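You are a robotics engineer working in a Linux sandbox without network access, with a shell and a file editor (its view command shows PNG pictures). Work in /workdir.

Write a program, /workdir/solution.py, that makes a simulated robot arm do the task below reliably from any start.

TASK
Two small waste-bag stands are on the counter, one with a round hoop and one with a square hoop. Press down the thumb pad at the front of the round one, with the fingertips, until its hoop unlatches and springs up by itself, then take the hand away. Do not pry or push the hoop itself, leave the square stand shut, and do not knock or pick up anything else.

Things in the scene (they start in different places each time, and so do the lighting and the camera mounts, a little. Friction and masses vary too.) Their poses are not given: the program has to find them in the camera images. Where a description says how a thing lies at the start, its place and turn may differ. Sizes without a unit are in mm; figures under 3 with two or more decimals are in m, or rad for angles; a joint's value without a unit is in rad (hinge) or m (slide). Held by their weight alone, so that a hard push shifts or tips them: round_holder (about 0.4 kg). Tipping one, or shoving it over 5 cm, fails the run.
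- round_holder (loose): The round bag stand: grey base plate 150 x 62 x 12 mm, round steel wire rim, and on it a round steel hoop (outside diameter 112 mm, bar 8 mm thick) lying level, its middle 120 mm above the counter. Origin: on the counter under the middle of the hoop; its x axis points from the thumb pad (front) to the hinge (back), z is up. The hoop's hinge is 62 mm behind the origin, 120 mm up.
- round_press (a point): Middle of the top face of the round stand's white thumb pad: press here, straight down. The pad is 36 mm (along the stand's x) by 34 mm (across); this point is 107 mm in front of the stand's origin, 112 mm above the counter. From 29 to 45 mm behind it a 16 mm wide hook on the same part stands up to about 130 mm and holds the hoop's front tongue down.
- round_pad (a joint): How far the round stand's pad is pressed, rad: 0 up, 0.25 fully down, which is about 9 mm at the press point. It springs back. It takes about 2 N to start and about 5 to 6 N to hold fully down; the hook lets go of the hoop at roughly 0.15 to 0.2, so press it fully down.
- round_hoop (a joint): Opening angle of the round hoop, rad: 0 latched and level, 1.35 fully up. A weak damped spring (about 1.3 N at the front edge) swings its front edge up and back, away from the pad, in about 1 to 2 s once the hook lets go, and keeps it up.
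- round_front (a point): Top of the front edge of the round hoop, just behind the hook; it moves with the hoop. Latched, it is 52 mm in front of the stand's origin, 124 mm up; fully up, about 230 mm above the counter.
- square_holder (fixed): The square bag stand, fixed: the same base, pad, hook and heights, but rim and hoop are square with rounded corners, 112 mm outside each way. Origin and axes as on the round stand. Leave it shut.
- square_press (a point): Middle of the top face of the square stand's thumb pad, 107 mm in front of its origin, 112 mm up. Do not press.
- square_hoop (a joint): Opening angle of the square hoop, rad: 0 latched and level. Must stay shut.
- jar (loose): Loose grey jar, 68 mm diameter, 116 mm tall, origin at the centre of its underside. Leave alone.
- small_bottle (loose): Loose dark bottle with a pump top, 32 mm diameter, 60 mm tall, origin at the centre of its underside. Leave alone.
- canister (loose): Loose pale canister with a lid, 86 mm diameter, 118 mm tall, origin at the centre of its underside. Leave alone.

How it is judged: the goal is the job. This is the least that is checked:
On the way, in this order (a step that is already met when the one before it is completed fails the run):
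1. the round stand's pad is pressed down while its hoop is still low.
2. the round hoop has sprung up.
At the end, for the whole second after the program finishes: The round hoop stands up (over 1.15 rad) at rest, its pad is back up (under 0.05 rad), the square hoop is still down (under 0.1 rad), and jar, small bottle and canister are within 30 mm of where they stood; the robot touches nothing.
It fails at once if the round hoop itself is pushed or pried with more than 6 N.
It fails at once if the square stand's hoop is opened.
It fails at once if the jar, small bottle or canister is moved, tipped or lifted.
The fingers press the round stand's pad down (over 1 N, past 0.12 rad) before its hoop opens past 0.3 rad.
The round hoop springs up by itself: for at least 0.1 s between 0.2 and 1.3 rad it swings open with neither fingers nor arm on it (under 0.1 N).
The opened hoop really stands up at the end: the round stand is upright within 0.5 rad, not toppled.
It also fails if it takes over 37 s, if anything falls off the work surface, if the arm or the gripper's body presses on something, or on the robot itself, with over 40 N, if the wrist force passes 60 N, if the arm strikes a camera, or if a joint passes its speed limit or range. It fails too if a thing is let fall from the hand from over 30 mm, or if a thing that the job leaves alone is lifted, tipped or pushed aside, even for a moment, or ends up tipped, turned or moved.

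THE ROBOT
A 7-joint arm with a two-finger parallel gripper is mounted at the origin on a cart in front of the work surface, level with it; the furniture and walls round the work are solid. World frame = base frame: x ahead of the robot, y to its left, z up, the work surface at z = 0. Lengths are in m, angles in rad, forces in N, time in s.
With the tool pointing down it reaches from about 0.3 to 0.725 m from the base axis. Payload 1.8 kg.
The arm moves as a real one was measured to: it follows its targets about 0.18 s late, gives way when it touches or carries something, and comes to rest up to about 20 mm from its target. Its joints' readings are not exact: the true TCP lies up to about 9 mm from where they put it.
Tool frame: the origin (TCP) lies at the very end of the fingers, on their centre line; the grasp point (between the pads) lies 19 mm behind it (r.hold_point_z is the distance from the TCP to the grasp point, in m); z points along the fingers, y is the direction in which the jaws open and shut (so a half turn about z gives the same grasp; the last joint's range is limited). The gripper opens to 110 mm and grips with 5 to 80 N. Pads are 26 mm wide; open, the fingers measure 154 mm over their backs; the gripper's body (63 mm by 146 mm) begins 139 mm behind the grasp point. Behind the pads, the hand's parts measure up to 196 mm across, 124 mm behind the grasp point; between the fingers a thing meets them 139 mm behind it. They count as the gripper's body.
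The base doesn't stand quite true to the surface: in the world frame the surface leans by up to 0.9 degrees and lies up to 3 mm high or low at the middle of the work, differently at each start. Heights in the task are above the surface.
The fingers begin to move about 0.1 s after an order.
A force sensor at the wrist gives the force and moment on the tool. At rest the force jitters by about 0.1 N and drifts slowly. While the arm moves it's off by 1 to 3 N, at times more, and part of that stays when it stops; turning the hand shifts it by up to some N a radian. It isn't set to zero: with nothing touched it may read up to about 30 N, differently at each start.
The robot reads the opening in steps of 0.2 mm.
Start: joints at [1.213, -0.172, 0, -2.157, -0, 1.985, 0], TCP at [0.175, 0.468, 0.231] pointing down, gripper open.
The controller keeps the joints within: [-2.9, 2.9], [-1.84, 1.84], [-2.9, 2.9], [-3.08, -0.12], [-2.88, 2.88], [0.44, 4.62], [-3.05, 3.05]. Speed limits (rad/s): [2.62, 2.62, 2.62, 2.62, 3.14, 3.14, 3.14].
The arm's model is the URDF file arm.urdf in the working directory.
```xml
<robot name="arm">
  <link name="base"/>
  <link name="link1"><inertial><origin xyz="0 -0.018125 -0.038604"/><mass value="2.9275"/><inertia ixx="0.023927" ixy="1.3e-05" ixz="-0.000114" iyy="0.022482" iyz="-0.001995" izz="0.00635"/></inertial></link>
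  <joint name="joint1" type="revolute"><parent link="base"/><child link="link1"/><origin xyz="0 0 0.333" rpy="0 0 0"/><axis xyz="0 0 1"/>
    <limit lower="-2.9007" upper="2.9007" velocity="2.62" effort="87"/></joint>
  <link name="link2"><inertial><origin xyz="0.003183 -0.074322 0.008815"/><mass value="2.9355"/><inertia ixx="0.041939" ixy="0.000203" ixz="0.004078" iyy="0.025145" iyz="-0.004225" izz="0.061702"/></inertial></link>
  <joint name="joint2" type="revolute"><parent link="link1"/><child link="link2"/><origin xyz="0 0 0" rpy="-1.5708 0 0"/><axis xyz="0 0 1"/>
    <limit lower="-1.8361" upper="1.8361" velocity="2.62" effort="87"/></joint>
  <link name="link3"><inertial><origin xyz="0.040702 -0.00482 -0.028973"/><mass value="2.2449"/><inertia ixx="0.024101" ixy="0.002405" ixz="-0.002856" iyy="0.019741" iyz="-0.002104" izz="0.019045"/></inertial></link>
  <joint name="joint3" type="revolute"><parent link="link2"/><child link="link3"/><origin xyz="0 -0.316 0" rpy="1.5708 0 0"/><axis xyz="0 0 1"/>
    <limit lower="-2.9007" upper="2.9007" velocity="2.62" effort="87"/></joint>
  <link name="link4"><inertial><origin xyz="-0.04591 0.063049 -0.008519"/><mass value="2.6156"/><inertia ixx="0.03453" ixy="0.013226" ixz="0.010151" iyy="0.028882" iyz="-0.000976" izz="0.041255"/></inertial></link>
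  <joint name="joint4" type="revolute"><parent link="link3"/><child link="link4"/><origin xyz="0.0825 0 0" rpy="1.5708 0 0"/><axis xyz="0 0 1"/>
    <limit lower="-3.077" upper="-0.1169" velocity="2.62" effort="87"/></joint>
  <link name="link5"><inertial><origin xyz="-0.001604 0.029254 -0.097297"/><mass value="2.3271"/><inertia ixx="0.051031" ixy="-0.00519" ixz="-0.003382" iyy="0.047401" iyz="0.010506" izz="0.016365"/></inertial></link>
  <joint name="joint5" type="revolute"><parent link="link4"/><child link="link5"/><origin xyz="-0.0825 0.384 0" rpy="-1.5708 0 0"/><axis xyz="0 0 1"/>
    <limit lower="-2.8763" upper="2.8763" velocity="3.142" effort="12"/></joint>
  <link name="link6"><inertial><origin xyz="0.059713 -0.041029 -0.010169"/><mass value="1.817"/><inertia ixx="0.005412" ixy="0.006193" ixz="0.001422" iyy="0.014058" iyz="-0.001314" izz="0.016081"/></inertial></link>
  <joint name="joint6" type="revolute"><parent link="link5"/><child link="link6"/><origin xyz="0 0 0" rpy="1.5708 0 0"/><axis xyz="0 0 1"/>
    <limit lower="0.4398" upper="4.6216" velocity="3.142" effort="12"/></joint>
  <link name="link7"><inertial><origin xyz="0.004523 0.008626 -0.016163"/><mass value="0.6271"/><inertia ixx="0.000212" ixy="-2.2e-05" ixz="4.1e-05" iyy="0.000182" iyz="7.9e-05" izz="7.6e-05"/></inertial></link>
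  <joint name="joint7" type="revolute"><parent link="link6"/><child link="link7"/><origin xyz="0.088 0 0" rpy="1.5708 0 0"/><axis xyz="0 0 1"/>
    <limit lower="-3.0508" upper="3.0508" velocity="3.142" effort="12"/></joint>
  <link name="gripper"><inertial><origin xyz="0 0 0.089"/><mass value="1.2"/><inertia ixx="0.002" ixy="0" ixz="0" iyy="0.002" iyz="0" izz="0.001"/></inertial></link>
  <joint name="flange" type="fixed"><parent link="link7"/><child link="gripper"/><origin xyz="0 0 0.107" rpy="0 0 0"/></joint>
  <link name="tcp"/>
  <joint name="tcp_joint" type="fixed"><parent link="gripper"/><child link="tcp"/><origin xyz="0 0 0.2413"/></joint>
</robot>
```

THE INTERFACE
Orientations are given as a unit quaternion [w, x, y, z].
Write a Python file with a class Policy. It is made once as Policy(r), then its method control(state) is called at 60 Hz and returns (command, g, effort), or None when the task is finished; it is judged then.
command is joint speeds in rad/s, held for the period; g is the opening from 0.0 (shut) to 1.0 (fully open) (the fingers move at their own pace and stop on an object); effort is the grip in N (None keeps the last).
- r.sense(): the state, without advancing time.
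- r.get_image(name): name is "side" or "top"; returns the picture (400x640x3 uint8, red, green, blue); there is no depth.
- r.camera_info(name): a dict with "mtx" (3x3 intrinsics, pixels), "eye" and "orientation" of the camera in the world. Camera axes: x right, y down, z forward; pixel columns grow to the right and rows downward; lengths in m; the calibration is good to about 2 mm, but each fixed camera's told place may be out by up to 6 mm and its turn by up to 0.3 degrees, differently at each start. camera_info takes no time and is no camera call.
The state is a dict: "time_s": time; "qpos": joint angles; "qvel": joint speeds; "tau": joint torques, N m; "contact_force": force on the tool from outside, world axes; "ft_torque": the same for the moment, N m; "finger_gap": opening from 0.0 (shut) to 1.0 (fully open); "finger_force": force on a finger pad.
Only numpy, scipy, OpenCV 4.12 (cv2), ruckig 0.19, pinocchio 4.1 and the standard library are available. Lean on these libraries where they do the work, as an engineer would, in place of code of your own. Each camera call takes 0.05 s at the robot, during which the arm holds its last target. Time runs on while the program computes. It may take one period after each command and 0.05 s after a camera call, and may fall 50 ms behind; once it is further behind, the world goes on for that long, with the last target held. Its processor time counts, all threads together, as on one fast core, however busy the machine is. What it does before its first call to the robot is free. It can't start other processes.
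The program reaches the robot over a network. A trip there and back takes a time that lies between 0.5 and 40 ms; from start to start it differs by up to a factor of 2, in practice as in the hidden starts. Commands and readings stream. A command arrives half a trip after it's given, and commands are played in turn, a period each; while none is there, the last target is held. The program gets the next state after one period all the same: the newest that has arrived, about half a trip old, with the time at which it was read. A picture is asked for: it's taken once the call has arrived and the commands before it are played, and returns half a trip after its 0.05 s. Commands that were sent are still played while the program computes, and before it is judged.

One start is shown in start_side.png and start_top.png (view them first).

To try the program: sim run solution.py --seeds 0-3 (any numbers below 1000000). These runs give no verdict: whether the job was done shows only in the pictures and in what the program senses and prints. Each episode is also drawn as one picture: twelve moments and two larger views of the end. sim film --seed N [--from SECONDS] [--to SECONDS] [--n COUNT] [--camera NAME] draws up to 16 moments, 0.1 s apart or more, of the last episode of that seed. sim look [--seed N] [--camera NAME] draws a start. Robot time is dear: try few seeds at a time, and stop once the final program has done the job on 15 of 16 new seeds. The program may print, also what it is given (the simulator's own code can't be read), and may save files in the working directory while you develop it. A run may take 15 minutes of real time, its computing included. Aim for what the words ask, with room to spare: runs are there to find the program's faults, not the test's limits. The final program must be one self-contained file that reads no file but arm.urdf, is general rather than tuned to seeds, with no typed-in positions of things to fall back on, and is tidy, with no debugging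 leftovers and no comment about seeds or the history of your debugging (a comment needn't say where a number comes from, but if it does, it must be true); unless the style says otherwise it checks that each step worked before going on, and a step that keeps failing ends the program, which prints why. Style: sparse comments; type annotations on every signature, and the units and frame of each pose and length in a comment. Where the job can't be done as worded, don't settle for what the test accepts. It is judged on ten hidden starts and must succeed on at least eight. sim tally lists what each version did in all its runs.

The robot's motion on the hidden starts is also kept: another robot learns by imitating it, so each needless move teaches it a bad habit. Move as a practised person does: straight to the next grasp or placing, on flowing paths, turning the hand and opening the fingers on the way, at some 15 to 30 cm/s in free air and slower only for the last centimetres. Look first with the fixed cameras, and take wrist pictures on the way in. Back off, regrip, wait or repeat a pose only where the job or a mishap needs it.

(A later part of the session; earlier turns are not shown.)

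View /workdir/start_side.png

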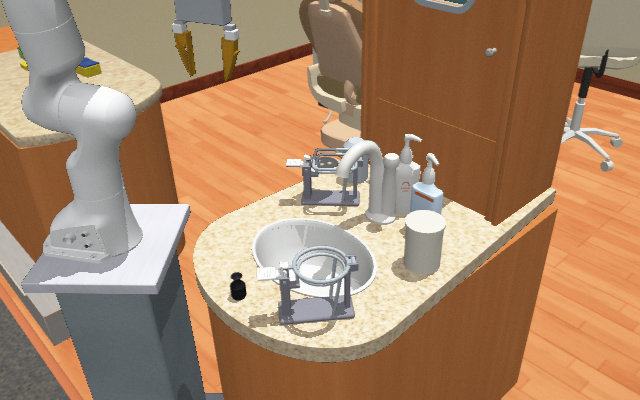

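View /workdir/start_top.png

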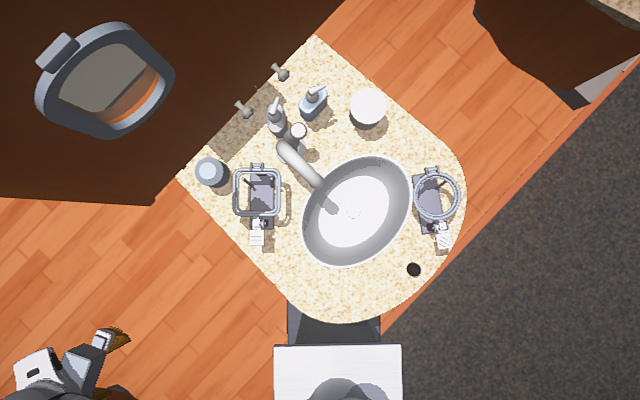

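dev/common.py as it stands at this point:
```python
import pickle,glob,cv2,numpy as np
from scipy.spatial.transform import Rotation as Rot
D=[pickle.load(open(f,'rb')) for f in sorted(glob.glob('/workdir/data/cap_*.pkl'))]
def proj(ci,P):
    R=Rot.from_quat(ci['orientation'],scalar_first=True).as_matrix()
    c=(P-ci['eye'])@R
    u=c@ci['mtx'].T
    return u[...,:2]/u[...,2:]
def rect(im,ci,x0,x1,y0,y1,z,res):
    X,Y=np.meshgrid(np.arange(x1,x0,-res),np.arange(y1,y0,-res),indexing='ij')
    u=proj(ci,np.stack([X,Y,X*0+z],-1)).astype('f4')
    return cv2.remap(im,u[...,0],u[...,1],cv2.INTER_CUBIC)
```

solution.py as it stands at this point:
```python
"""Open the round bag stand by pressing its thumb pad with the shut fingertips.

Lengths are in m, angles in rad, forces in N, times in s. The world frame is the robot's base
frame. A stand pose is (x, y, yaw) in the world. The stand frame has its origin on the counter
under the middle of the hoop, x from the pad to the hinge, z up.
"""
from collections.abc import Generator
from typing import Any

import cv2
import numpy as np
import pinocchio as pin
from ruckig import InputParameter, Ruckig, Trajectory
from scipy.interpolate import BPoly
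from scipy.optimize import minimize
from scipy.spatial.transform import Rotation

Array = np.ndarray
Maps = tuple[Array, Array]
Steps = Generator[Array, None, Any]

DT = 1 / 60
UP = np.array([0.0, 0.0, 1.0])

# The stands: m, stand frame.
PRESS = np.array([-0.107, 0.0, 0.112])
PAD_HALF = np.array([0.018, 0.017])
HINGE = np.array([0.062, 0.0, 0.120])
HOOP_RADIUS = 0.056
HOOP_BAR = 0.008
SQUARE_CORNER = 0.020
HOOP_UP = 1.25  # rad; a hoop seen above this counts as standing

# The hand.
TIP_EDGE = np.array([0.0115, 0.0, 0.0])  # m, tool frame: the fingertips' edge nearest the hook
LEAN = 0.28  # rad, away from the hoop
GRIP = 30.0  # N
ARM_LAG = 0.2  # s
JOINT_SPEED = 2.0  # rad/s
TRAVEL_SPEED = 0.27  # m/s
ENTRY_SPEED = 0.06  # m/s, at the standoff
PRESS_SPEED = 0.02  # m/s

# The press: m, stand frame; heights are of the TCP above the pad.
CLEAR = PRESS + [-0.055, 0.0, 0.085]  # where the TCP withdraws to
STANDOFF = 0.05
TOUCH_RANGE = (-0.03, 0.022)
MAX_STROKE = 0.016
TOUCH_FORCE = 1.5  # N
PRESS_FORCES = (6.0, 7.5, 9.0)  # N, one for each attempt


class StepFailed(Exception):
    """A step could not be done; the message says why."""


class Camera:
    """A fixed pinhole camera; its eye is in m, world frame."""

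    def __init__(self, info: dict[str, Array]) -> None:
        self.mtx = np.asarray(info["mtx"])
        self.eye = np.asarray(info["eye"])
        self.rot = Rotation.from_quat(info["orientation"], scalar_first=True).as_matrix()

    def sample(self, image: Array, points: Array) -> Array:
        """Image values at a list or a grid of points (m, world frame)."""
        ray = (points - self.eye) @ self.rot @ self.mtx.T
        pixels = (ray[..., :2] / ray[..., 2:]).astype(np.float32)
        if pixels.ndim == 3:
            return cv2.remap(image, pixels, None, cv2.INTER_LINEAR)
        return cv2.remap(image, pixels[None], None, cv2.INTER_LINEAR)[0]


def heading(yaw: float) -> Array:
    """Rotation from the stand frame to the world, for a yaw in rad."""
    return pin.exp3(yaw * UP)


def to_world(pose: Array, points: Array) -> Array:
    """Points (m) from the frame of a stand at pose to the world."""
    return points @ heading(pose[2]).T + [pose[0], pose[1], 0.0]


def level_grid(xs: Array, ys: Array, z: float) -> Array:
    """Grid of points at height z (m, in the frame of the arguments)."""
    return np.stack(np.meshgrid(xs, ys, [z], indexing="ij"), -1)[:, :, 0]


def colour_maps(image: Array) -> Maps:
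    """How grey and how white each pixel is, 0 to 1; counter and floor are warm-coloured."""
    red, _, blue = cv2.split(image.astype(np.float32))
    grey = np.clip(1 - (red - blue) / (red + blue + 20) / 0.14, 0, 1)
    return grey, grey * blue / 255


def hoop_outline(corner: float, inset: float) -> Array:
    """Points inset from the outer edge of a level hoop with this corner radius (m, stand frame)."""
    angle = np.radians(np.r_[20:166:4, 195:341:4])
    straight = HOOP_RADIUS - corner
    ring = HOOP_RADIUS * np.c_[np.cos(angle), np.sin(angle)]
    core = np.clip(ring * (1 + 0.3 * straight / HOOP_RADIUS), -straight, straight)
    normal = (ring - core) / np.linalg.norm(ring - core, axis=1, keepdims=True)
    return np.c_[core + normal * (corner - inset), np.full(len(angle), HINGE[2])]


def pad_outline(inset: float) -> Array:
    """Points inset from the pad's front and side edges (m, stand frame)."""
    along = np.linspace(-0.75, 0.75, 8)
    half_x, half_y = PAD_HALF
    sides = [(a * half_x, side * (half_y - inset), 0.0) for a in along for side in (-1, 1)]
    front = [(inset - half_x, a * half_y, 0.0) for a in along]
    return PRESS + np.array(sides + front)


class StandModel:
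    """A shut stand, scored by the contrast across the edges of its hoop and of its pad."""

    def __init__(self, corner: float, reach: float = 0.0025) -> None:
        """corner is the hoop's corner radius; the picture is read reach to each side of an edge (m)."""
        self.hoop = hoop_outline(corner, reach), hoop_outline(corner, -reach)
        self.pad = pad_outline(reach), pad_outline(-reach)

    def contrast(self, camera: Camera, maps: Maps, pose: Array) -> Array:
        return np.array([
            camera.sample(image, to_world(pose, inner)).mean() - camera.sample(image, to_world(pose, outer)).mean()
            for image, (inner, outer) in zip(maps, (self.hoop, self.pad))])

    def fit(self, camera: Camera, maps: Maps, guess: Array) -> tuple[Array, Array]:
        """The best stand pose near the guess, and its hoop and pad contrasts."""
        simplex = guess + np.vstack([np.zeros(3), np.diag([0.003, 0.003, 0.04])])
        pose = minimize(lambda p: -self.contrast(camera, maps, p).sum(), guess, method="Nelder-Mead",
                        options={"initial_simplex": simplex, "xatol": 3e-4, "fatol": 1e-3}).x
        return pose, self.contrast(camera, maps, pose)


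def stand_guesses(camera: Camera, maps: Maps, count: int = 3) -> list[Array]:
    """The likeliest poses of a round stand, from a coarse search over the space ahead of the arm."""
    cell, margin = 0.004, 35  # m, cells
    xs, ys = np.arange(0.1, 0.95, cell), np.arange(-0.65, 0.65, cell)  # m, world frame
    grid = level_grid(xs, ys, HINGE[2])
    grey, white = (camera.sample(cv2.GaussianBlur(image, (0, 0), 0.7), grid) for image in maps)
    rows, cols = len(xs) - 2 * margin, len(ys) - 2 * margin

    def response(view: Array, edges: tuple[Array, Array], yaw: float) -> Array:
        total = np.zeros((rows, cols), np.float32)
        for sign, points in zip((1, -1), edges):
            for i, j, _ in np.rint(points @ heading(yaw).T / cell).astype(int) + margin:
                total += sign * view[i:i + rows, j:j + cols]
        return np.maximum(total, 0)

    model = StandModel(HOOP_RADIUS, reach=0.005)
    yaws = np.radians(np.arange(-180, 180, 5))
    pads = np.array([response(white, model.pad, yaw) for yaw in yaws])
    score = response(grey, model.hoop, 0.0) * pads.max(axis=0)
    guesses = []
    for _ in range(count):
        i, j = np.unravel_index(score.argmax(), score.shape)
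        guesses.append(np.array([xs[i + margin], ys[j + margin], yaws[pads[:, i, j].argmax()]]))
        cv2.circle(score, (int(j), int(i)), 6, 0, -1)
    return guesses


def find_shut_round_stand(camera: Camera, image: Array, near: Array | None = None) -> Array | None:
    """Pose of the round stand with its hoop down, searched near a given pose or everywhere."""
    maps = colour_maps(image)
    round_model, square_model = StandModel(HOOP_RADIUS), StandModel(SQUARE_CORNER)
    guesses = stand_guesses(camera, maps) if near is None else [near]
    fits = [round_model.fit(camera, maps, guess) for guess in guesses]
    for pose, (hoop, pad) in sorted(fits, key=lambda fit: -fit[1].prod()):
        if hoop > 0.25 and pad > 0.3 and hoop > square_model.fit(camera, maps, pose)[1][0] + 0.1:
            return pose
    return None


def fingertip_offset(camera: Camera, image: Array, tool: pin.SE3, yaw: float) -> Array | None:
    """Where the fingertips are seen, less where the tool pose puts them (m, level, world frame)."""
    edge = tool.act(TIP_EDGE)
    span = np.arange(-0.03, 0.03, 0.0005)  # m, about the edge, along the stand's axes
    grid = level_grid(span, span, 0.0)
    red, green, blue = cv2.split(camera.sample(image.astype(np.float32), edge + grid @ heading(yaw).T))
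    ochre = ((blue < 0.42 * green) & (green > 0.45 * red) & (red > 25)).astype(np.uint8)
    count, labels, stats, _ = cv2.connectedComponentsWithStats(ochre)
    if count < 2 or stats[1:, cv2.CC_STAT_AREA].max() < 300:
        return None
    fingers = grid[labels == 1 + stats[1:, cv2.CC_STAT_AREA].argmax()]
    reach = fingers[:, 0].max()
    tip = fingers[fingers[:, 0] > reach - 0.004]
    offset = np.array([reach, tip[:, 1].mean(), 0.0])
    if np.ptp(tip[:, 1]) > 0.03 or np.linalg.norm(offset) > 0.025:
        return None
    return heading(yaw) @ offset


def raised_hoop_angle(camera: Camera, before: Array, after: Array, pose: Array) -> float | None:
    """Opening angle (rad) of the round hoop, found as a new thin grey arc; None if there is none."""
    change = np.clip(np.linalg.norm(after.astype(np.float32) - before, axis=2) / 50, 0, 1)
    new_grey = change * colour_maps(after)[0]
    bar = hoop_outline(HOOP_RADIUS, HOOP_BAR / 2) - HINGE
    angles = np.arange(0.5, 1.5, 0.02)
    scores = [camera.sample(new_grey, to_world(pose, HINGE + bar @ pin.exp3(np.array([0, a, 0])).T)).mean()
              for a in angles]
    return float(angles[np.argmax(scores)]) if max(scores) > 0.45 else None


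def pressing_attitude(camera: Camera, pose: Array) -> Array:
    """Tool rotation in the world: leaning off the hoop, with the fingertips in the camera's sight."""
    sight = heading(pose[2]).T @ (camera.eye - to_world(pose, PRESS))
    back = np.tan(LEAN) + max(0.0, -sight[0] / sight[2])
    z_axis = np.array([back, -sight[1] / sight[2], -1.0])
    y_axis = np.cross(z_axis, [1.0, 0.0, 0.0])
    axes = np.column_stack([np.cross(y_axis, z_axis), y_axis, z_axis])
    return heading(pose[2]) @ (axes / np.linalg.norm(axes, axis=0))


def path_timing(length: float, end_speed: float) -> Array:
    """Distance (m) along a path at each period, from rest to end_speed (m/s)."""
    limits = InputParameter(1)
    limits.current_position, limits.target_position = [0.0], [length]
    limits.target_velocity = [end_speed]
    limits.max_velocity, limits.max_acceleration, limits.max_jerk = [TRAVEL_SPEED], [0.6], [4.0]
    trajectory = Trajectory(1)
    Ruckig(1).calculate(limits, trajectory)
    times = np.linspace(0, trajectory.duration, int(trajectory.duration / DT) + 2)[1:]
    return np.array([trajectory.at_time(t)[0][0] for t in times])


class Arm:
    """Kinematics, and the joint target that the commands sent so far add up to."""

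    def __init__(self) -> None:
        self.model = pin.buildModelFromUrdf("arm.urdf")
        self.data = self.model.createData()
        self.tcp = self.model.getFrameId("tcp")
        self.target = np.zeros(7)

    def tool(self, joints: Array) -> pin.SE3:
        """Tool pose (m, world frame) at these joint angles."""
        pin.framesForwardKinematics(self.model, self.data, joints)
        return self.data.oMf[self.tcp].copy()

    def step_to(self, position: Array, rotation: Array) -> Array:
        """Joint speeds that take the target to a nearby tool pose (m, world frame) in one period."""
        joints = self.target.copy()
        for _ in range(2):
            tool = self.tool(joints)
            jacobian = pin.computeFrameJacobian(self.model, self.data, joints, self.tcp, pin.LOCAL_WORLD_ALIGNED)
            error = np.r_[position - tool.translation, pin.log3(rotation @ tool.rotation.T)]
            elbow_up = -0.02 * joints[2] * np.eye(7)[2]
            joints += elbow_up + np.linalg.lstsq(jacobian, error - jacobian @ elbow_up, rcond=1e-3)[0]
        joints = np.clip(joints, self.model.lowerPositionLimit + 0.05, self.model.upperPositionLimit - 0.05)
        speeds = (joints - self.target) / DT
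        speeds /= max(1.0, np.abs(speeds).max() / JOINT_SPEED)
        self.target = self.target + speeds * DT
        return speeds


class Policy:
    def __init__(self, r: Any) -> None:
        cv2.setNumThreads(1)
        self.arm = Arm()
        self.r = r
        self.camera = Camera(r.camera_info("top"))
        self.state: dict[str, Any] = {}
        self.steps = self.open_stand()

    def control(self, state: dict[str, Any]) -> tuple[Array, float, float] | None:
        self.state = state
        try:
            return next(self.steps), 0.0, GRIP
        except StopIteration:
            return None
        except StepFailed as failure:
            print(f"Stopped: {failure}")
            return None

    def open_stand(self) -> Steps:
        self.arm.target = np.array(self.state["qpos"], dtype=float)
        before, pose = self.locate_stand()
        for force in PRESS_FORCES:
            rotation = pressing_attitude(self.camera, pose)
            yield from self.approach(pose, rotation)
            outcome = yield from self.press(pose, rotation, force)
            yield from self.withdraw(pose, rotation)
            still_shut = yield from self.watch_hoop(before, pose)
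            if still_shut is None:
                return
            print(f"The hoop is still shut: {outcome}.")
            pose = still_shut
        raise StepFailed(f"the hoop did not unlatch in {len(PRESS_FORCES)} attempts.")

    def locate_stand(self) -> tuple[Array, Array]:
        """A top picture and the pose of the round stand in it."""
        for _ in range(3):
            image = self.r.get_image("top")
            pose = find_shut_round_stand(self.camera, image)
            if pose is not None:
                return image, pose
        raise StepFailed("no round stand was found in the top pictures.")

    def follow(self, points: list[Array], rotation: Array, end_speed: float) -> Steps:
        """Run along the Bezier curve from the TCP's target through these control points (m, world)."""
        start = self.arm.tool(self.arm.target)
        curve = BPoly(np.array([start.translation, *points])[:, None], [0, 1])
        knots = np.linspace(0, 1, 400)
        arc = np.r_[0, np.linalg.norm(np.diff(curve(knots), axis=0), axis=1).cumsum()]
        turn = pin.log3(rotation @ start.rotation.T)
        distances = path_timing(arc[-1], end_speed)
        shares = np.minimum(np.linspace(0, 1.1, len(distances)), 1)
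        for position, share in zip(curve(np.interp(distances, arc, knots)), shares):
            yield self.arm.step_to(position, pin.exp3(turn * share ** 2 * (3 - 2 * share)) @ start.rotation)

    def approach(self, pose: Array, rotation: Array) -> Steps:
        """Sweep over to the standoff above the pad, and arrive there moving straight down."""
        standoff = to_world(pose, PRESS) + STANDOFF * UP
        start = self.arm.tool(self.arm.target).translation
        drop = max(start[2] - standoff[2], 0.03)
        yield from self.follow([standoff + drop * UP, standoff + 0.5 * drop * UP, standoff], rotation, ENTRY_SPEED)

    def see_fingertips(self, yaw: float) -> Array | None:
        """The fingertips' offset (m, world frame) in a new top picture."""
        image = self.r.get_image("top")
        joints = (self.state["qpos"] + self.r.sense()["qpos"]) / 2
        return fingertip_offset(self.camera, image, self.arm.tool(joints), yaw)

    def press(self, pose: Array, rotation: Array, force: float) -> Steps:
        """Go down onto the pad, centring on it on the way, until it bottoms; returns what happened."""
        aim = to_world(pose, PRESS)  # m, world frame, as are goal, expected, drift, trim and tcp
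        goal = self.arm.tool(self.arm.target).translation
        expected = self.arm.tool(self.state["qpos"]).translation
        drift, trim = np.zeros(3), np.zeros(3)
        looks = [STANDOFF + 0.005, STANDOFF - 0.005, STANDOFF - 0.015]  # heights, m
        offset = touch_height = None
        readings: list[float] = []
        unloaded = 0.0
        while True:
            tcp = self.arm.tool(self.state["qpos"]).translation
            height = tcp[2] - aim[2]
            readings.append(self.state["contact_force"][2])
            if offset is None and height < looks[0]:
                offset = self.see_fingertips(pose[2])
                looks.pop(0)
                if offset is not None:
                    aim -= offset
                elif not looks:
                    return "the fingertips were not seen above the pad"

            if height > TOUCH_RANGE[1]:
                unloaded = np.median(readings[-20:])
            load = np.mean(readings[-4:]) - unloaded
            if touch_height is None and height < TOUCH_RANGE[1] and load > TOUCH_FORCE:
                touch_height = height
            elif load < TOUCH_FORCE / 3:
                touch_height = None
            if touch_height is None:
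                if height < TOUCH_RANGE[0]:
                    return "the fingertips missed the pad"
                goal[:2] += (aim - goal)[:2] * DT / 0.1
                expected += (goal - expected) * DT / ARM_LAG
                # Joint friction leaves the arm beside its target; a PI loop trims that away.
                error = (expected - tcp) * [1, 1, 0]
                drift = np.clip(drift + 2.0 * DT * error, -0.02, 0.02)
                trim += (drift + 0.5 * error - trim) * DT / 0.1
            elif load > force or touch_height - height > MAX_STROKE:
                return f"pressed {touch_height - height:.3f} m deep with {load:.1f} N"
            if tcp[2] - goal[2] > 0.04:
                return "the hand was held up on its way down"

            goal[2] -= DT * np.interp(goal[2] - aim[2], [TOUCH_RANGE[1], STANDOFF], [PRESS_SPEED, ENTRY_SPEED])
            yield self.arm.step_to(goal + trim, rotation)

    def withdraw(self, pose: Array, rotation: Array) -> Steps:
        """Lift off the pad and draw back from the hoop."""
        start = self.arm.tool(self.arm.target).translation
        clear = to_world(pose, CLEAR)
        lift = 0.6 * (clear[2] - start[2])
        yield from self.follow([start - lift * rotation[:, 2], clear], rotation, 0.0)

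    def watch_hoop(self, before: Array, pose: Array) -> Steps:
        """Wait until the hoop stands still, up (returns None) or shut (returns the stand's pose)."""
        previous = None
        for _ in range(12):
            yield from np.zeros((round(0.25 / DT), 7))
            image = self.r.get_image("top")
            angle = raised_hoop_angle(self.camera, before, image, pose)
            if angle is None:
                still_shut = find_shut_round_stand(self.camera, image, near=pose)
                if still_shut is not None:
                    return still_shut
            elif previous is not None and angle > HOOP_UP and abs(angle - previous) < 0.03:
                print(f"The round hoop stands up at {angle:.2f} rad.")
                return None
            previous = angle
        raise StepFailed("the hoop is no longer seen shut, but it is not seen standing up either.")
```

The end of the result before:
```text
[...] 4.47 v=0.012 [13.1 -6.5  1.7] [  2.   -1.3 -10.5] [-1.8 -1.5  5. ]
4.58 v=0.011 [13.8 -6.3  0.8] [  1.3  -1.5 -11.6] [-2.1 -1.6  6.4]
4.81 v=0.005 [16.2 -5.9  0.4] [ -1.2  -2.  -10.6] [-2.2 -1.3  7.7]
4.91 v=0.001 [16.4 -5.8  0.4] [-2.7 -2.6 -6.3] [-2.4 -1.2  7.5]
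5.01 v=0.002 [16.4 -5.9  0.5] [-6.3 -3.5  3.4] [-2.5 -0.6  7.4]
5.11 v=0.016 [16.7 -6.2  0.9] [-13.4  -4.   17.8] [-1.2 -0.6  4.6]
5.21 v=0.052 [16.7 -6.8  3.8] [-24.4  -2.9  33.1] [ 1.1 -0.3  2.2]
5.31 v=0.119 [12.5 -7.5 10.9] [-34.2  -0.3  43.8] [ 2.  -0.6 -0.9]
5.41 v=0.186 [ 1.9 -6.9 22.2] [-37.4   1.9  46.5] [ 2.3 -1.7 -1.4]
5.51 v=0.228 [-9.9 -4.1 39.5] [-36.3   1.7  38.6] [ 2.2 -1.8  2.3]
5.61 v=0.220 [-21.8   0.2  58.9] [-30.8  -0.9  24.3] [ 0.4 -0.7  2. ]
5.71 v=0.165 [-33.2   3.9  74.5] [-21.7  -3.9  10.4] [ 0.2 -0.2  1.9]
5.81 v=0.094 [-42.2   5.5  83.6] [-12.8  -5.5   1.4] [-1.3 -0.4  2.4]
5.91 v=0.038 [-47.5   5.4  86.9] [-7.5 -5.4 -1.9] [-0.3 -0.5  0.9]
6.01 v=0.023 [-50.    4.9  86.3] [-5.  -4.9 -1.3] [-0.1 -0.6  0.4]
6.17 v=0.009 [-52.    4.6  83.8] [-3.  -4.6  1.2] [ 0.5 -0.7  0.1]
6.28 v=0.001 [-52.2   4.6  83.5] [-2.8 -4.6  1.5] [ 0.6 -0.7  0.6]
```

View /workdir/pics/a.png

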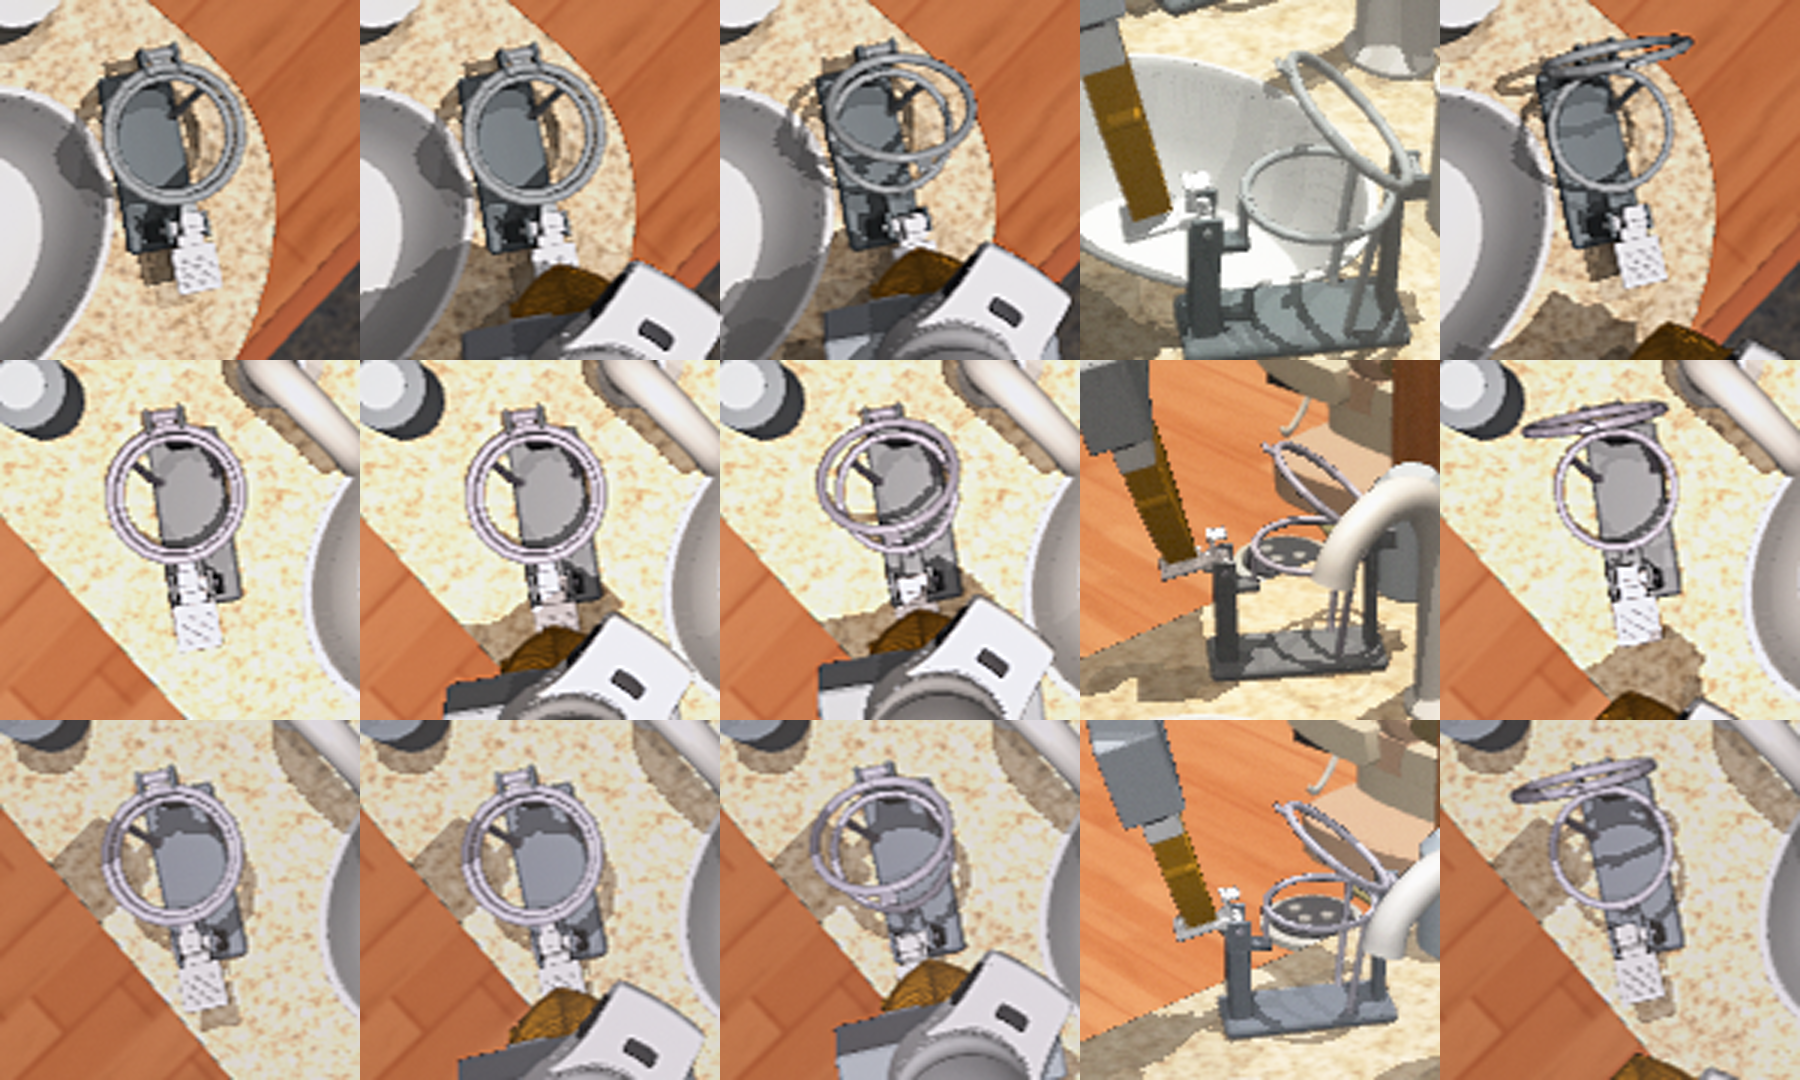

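```bash
cd /workdir; cat > dev/t5.py <<'E'
from common import *
import sys,itertools; sys.path.insert(0,'/workdir')
from solution import *
np.set_printoptions(suppress=True,linewidth=200,precision=3)
class R:
  def camera_info(s,n): return D[0][n][1]
out=[]
for x,y,yaw in itertools.product((.46,.5,.6),(.14,.25,-.21,-.28),(-.65,0,.65)):
  p=Policy(R()); a=p.arm; a.target=D[0]['state']['qpos'].copy(); pose=np.array([x,y,yaw]); rot=pressing_attitude(p.camera,pose)
  Q=[[a.target.copy() for _ in p.approach(pose,rot)],[a.target.copy() for _ in p.follow([to_world(pose,PRESS)-.015*UP],rot,0)]]
  e=np.linalg.norm(a.tool(a.target).translation-to_world(pose,PRESS)+.015*UP)
  Q.append([a.target.copy() for _ in p.withdraw(pose,rot)])
  A=np.vstack(Q)
  print(pose,'q4min',np.array([np.min(q,0)[3] for q in Q]),'err %.4f'%e,'vmax %.2f'%(np.abs(np.diff(A,axis=0)).max()*60),'q7',A[-1,6].round(2))
E
python3 dev/t5.py
```

View /workdir/pics/film_16_6.png

```text
[ 0.46  0.14 -0.65] q4min [-2.666 -2.738 -2.738] err 0.0000 vmax 1.41 q7 1.62
[0.46 0.14 0.  ] q4min [-2.951 -3.027 -3.027] err 0.0138 vmax 0.99 q7 0.53
[0.46 0.14 0.65] q4min [-2.858 -2.945 -2.945] err 0.0000 vmax 0.87 q7 -0.77
[ 0.46  0.25 -0.65] q4min [-2.5   -2.561 -2.561] err 0.0000 vmax 1.84 q7 1.83
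[0.46 0.25 0.  ] q4min [-2.85  -2.926 -2.928] err 0.0000 vmax 0.86 q7 0.79
[0.46 0.25 0.65] q4min [-2.803 -2.875 -2.875] err 0.0000 vmax 0.82 q7 -0.49
[ 0.46 -0.21 -0.65] q4min [-2.8   -2.881 -2.882] err 0.0000 vmax 0.81 q7 0.71
[ 0.46 -0.21  0.  ] q4min [-2.937 -2.988 -2.993] err 0.0000 vmax 0.93 q7 -0.52
[ 0.46 -0.21  0.65] q4min [-2.903 -2.681 -2.68 ] err 0.0000 vmax 0.86 q7 -1.73
[ 0.46 -0.28 -0.65] q4min [-2.821 -2.842 -2.861] err 0.0000 vmax 0.81 q7 0.56
[ 0.46 -0.28  0.  ] q4min [-2.941 -2.901 -2.913] err 0.0000 vmax 0.84 q7 -0.68
[ 0.46 -0.28  0.65] q4min [-2.912 -2.548 -2.547] err 0.0000 vmax 0.92 q7 -1.87
[ 0.5   0.14 -0.65] q4min [-2.596 -2.663 -2.663] err 0.0000 vmax 1.31 q7 1.56
[0.5  0.14 0.  ] q4min [-2.856 -2.939 -2.939] err 0.0000 vmax 0.88 q7 0.47
[0.5  0.14 0.65] q4min [-2.762 -2.837 -2.837] err 0.0000 vmax 0.78 q7 -0.78
[ 0.5   0.25 -0.65] q4min [-2.441 -2.497 -2.497] err 0.0000 vmax 1.68 q7 1.77
[0.5  0.25 0.  ] q4min [-2.759 -2.829 -2.835] err 0.0000 vmax 0.77 q7 0.7
[0.5  0.25 0.65] q4min [-2.725 -2.786 -2.795] err 0.0000 vmax 0.74 q7 -0.55
[ 0.5  -0.21 -0.65] q4min [-2.751 -2.793 -2.799] err 0.0000 vmax 0.73 q7 0.74
[ 0.5  -0.21  0.  ] q4min [-2.883 -2.888 -2.896] err 0.0000 vmax 0.83 q7 -0.46
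[ 0.5  -0.21  0.65] q4min [-2.87  -2.608 -2.608] err 0.0000 vmax 0.86 q7 -1.68
[ 0.5  -0.28 -0.65] q4min [-2.788 -2.754 -2.792] err 0.0000 vmax 0.76 q7 0.61
[ 0.5  -0.28  0.  ] q4min [-2.893 -2.807 -2.825] err 0.0000 vmax 0.79 q7 -0.62
[ 0.5  -0.28  0.65] q4min [-2.882 -2.483 -2.484] err 0.0000 vmax 1.00 q7 -1.82
[ 0.6   0.14 -0.65] q4min [-2.424 -2.444 -2.446] err 0.0000 vmax 1.09 q7 1.43
[0.6  0.14 0.  ] q4min [-2.599 -2.663 -2.698] err 0.0000 vmax 0.71 q7 0.34
[0.6  0.14 0.65] q4min [-2.605 -2.586 -2.607] err 0.0000 vmax 0.68 q7 -0.84
[ 0.6   0.25 -0.65] q4min [-2.331 -2.304 -2.309] err 0.0000 vmax 1.36 q7 1.63
[0.6  0.25 0.  ] q4min [-2.51  -2.567 -2.609] err 0.0000 vmax 0.66 q7 0.53
[0.6  0.25 0.65] q4min [-2.544 -2.545 -2.603] err 0.0000 vmax 0.67 q7 -0.66
[ 0.6  -0.21 -0.65] q4min [-2.672 -2.559 -2.608] err 0.0000 vmax 0.64 q7 0.81
[ 0.6  -0.21  0.  ] q4min [-2.752 -2.619 -2.666] err 0.0000 vmax 0.70 q7 -0.36
[ 0.6  -0.21  0.65] q4min [-2.772 -2.398 -2.407] err 0.0000 vmax 0.93 q7 -1.56
[ 0.6  -0.28 -0.65] q4min [-2.713 -2.52  -2.596] err 0.0000 vmax 0.66 q7 0.7
[ 0.6  -0.28  0.  ] q4min [-2.773 -2.548 -2.6  ] err 0.0000 vmax 0.71 q7 -0.49
[ 0.6  -0.28  0.65] q4min [-2.795 -2.291 -2.303] err 0.0000 vmax 1.02 q7 -1.69
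```

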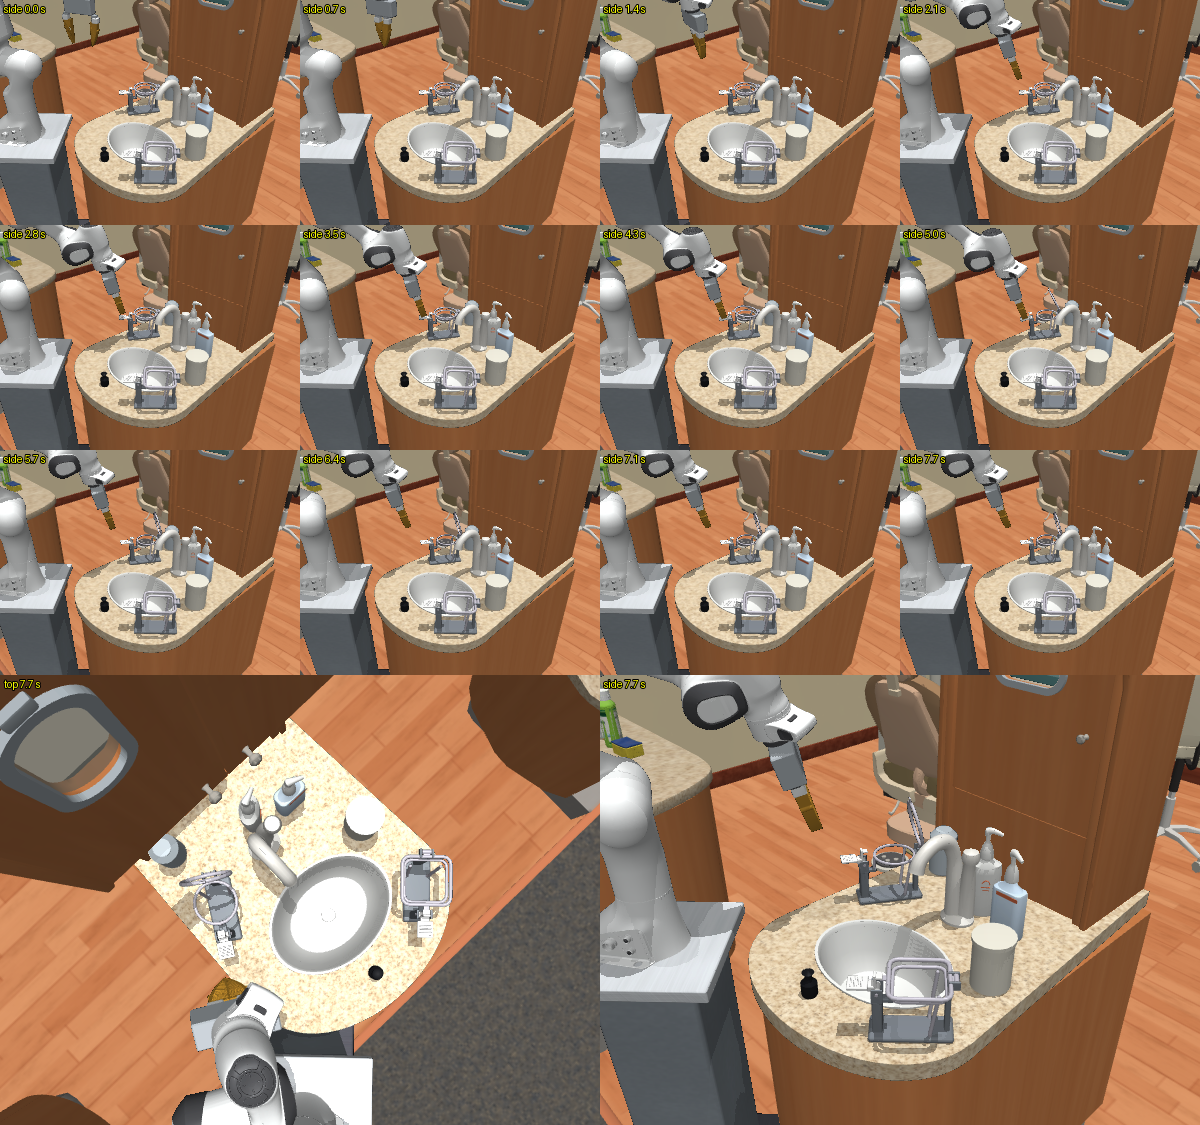

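```bash
cd /workdir; python3 - <<'E'
s=open('solution.py').read()
def rep(a,b):
    global s
    assert a in s,a
    s=s.replace(a,b)
rep("np.arange(0.5, 1.5, 0.02)","np.arange(0.5, 1.6, 0.02)")
rep("""            yield from self.withdraw(pose, rotation)
""","""            print(f"Press: {outcome}.")
            yield from self.withdraw(pose, rotation)
""")
rep("""print(f"The hoop is still shut: {outcome}.")""","""print("The hoop is still shut.")""")
rep("""f"pressed {touch_height - height:.3f} m deep""","""f"{touch_height - height:.3f} m deep""")
rep("stands up at {angle:.2f} rad","stands up, at about {angle:.1f} rad")
rep("TOUCH_RANGE = (-0.03, 0.022)","TOUCH_RANGE = (-0.03, 0.022)  # heights at which the pad may be met")
rep("        self.target = np.zeros(7)\n","        self.target = np.zeros(7)  # rad\n")
open('solution.py','w').write(s)
E
sim run solution.py --seeds 100-107
```

```text
seed 100: ran (10.97 s, 0.06 s of it while the program computed)
  peaks (forces smoothed over 0.04 s; joint_speed as a share of its limit): {'wrist_N': 1.56, 'joint_speed': 0.25}
  printed:
    Press: the fingertips were not seen above the pad.
    The hoop is still shut.
    Press: the fingertips were not seen above the pad.
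    The hoop is still shut.
    Press: the fingertips were not seen above the pad.
    The hoop is still shut.
    Stopped: the hoop did not unlatch in 3 attempts.
seed 101: ran (9.28 s, 0.05 s of it while the program computed)
  peaks (forces smoothed over 0.04 s; joint_speed as a share of its limit): {'wrist_N': 8.08, 'joint_speed': 0.31}
  printed:
    Press: 0.010 m deep with 6.2 N.
    The round hoop stands up, at about 1.4 rad.
seed 102: ran (7.8 s, 0.07 s of it while the program computed)
  peaks (forces smoothed over 0.04 s; joint_speed as a share of its limit): {'wrist_N': 8.02, 'joint_speed': 0.29}
  printed:
    Press: 0.010 m deep with 6.3 N.
    The round hoop stands up, at about 1.5 rad.
seed 103: ran (9.49 s, 0.06 s of it while the program computed)
  peaks (forces smoothed over 0.04 s; joint_speed as a share of its limit): {'wrist_N': 7.92, 'joint_speed': 0.29}
  printed:
    Press: 0.009 m deep with 6.2 N.
    The round hoop stands up, at about 1.3 rad.
seed 104: ran (9.19 s)
  peaks (forces smoothed over 0.04 s; joint_speed as a share of its limit): {'wrist_N': 7.86, 'joint_speed': 0.32}
  printed:
    Press: 0.011 m deep with 6.3 N.
    The round hoop stands up, at about 1.4 rad.
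seed 105: ran (7.57 s)
  peaks (forces smoothed over 0.04 s; joint_speed as a share of its limit): {'wrist_N': 8.07, 'joint_speed': 0.3}
  printed:
    Press: 0.010 m deep with 6.2 N.
    The round hoop stands up, at about 1.4 rad.
seed 106: ran (9.53 s, 0.05 s of it while the program computed)
  peaks (forces smoothed over 0.04 s; joint_speed as a share of its limit): {'wrist_N': 7.64, 'joint_speed': 0.3}
  printed:
    Press: 0.010 m deep with 6.1 N.
    The round hoop stands up, at about 1.4 rad.
seed 107: ran (8.61 s)
  peaks (forces smoothed over 0.04 s; joint_speed as a share of its limit): {'wrist_N': 7.59, 'joint_speed': 0.3}
  printed:
    Press: 0.011 m deep with 6.4 N.
    The round hoop stands up, at about 1.4 rad.
seed 100 drawn, picture: /workdir/pics/film_24_100.png
seed 101 drawn, picture: /workdir/pics/film_24_101.png
seed 102 drawn, picture: /workdir/pics/film_24_102.png
seed 103 drawn, picture: /workdir/pics/film_24_103.png
seed 104 drawn, picture: /workdir/pics/film_24_104.png
seed 105 drawn, picture: /workdir/pics/film_24_105.png
seed 106 drawn, picture: /workdir/pics/film_24_106.png
seed 107 drawn, picture: /workdir/pics/film_24_107.png
8 run
```

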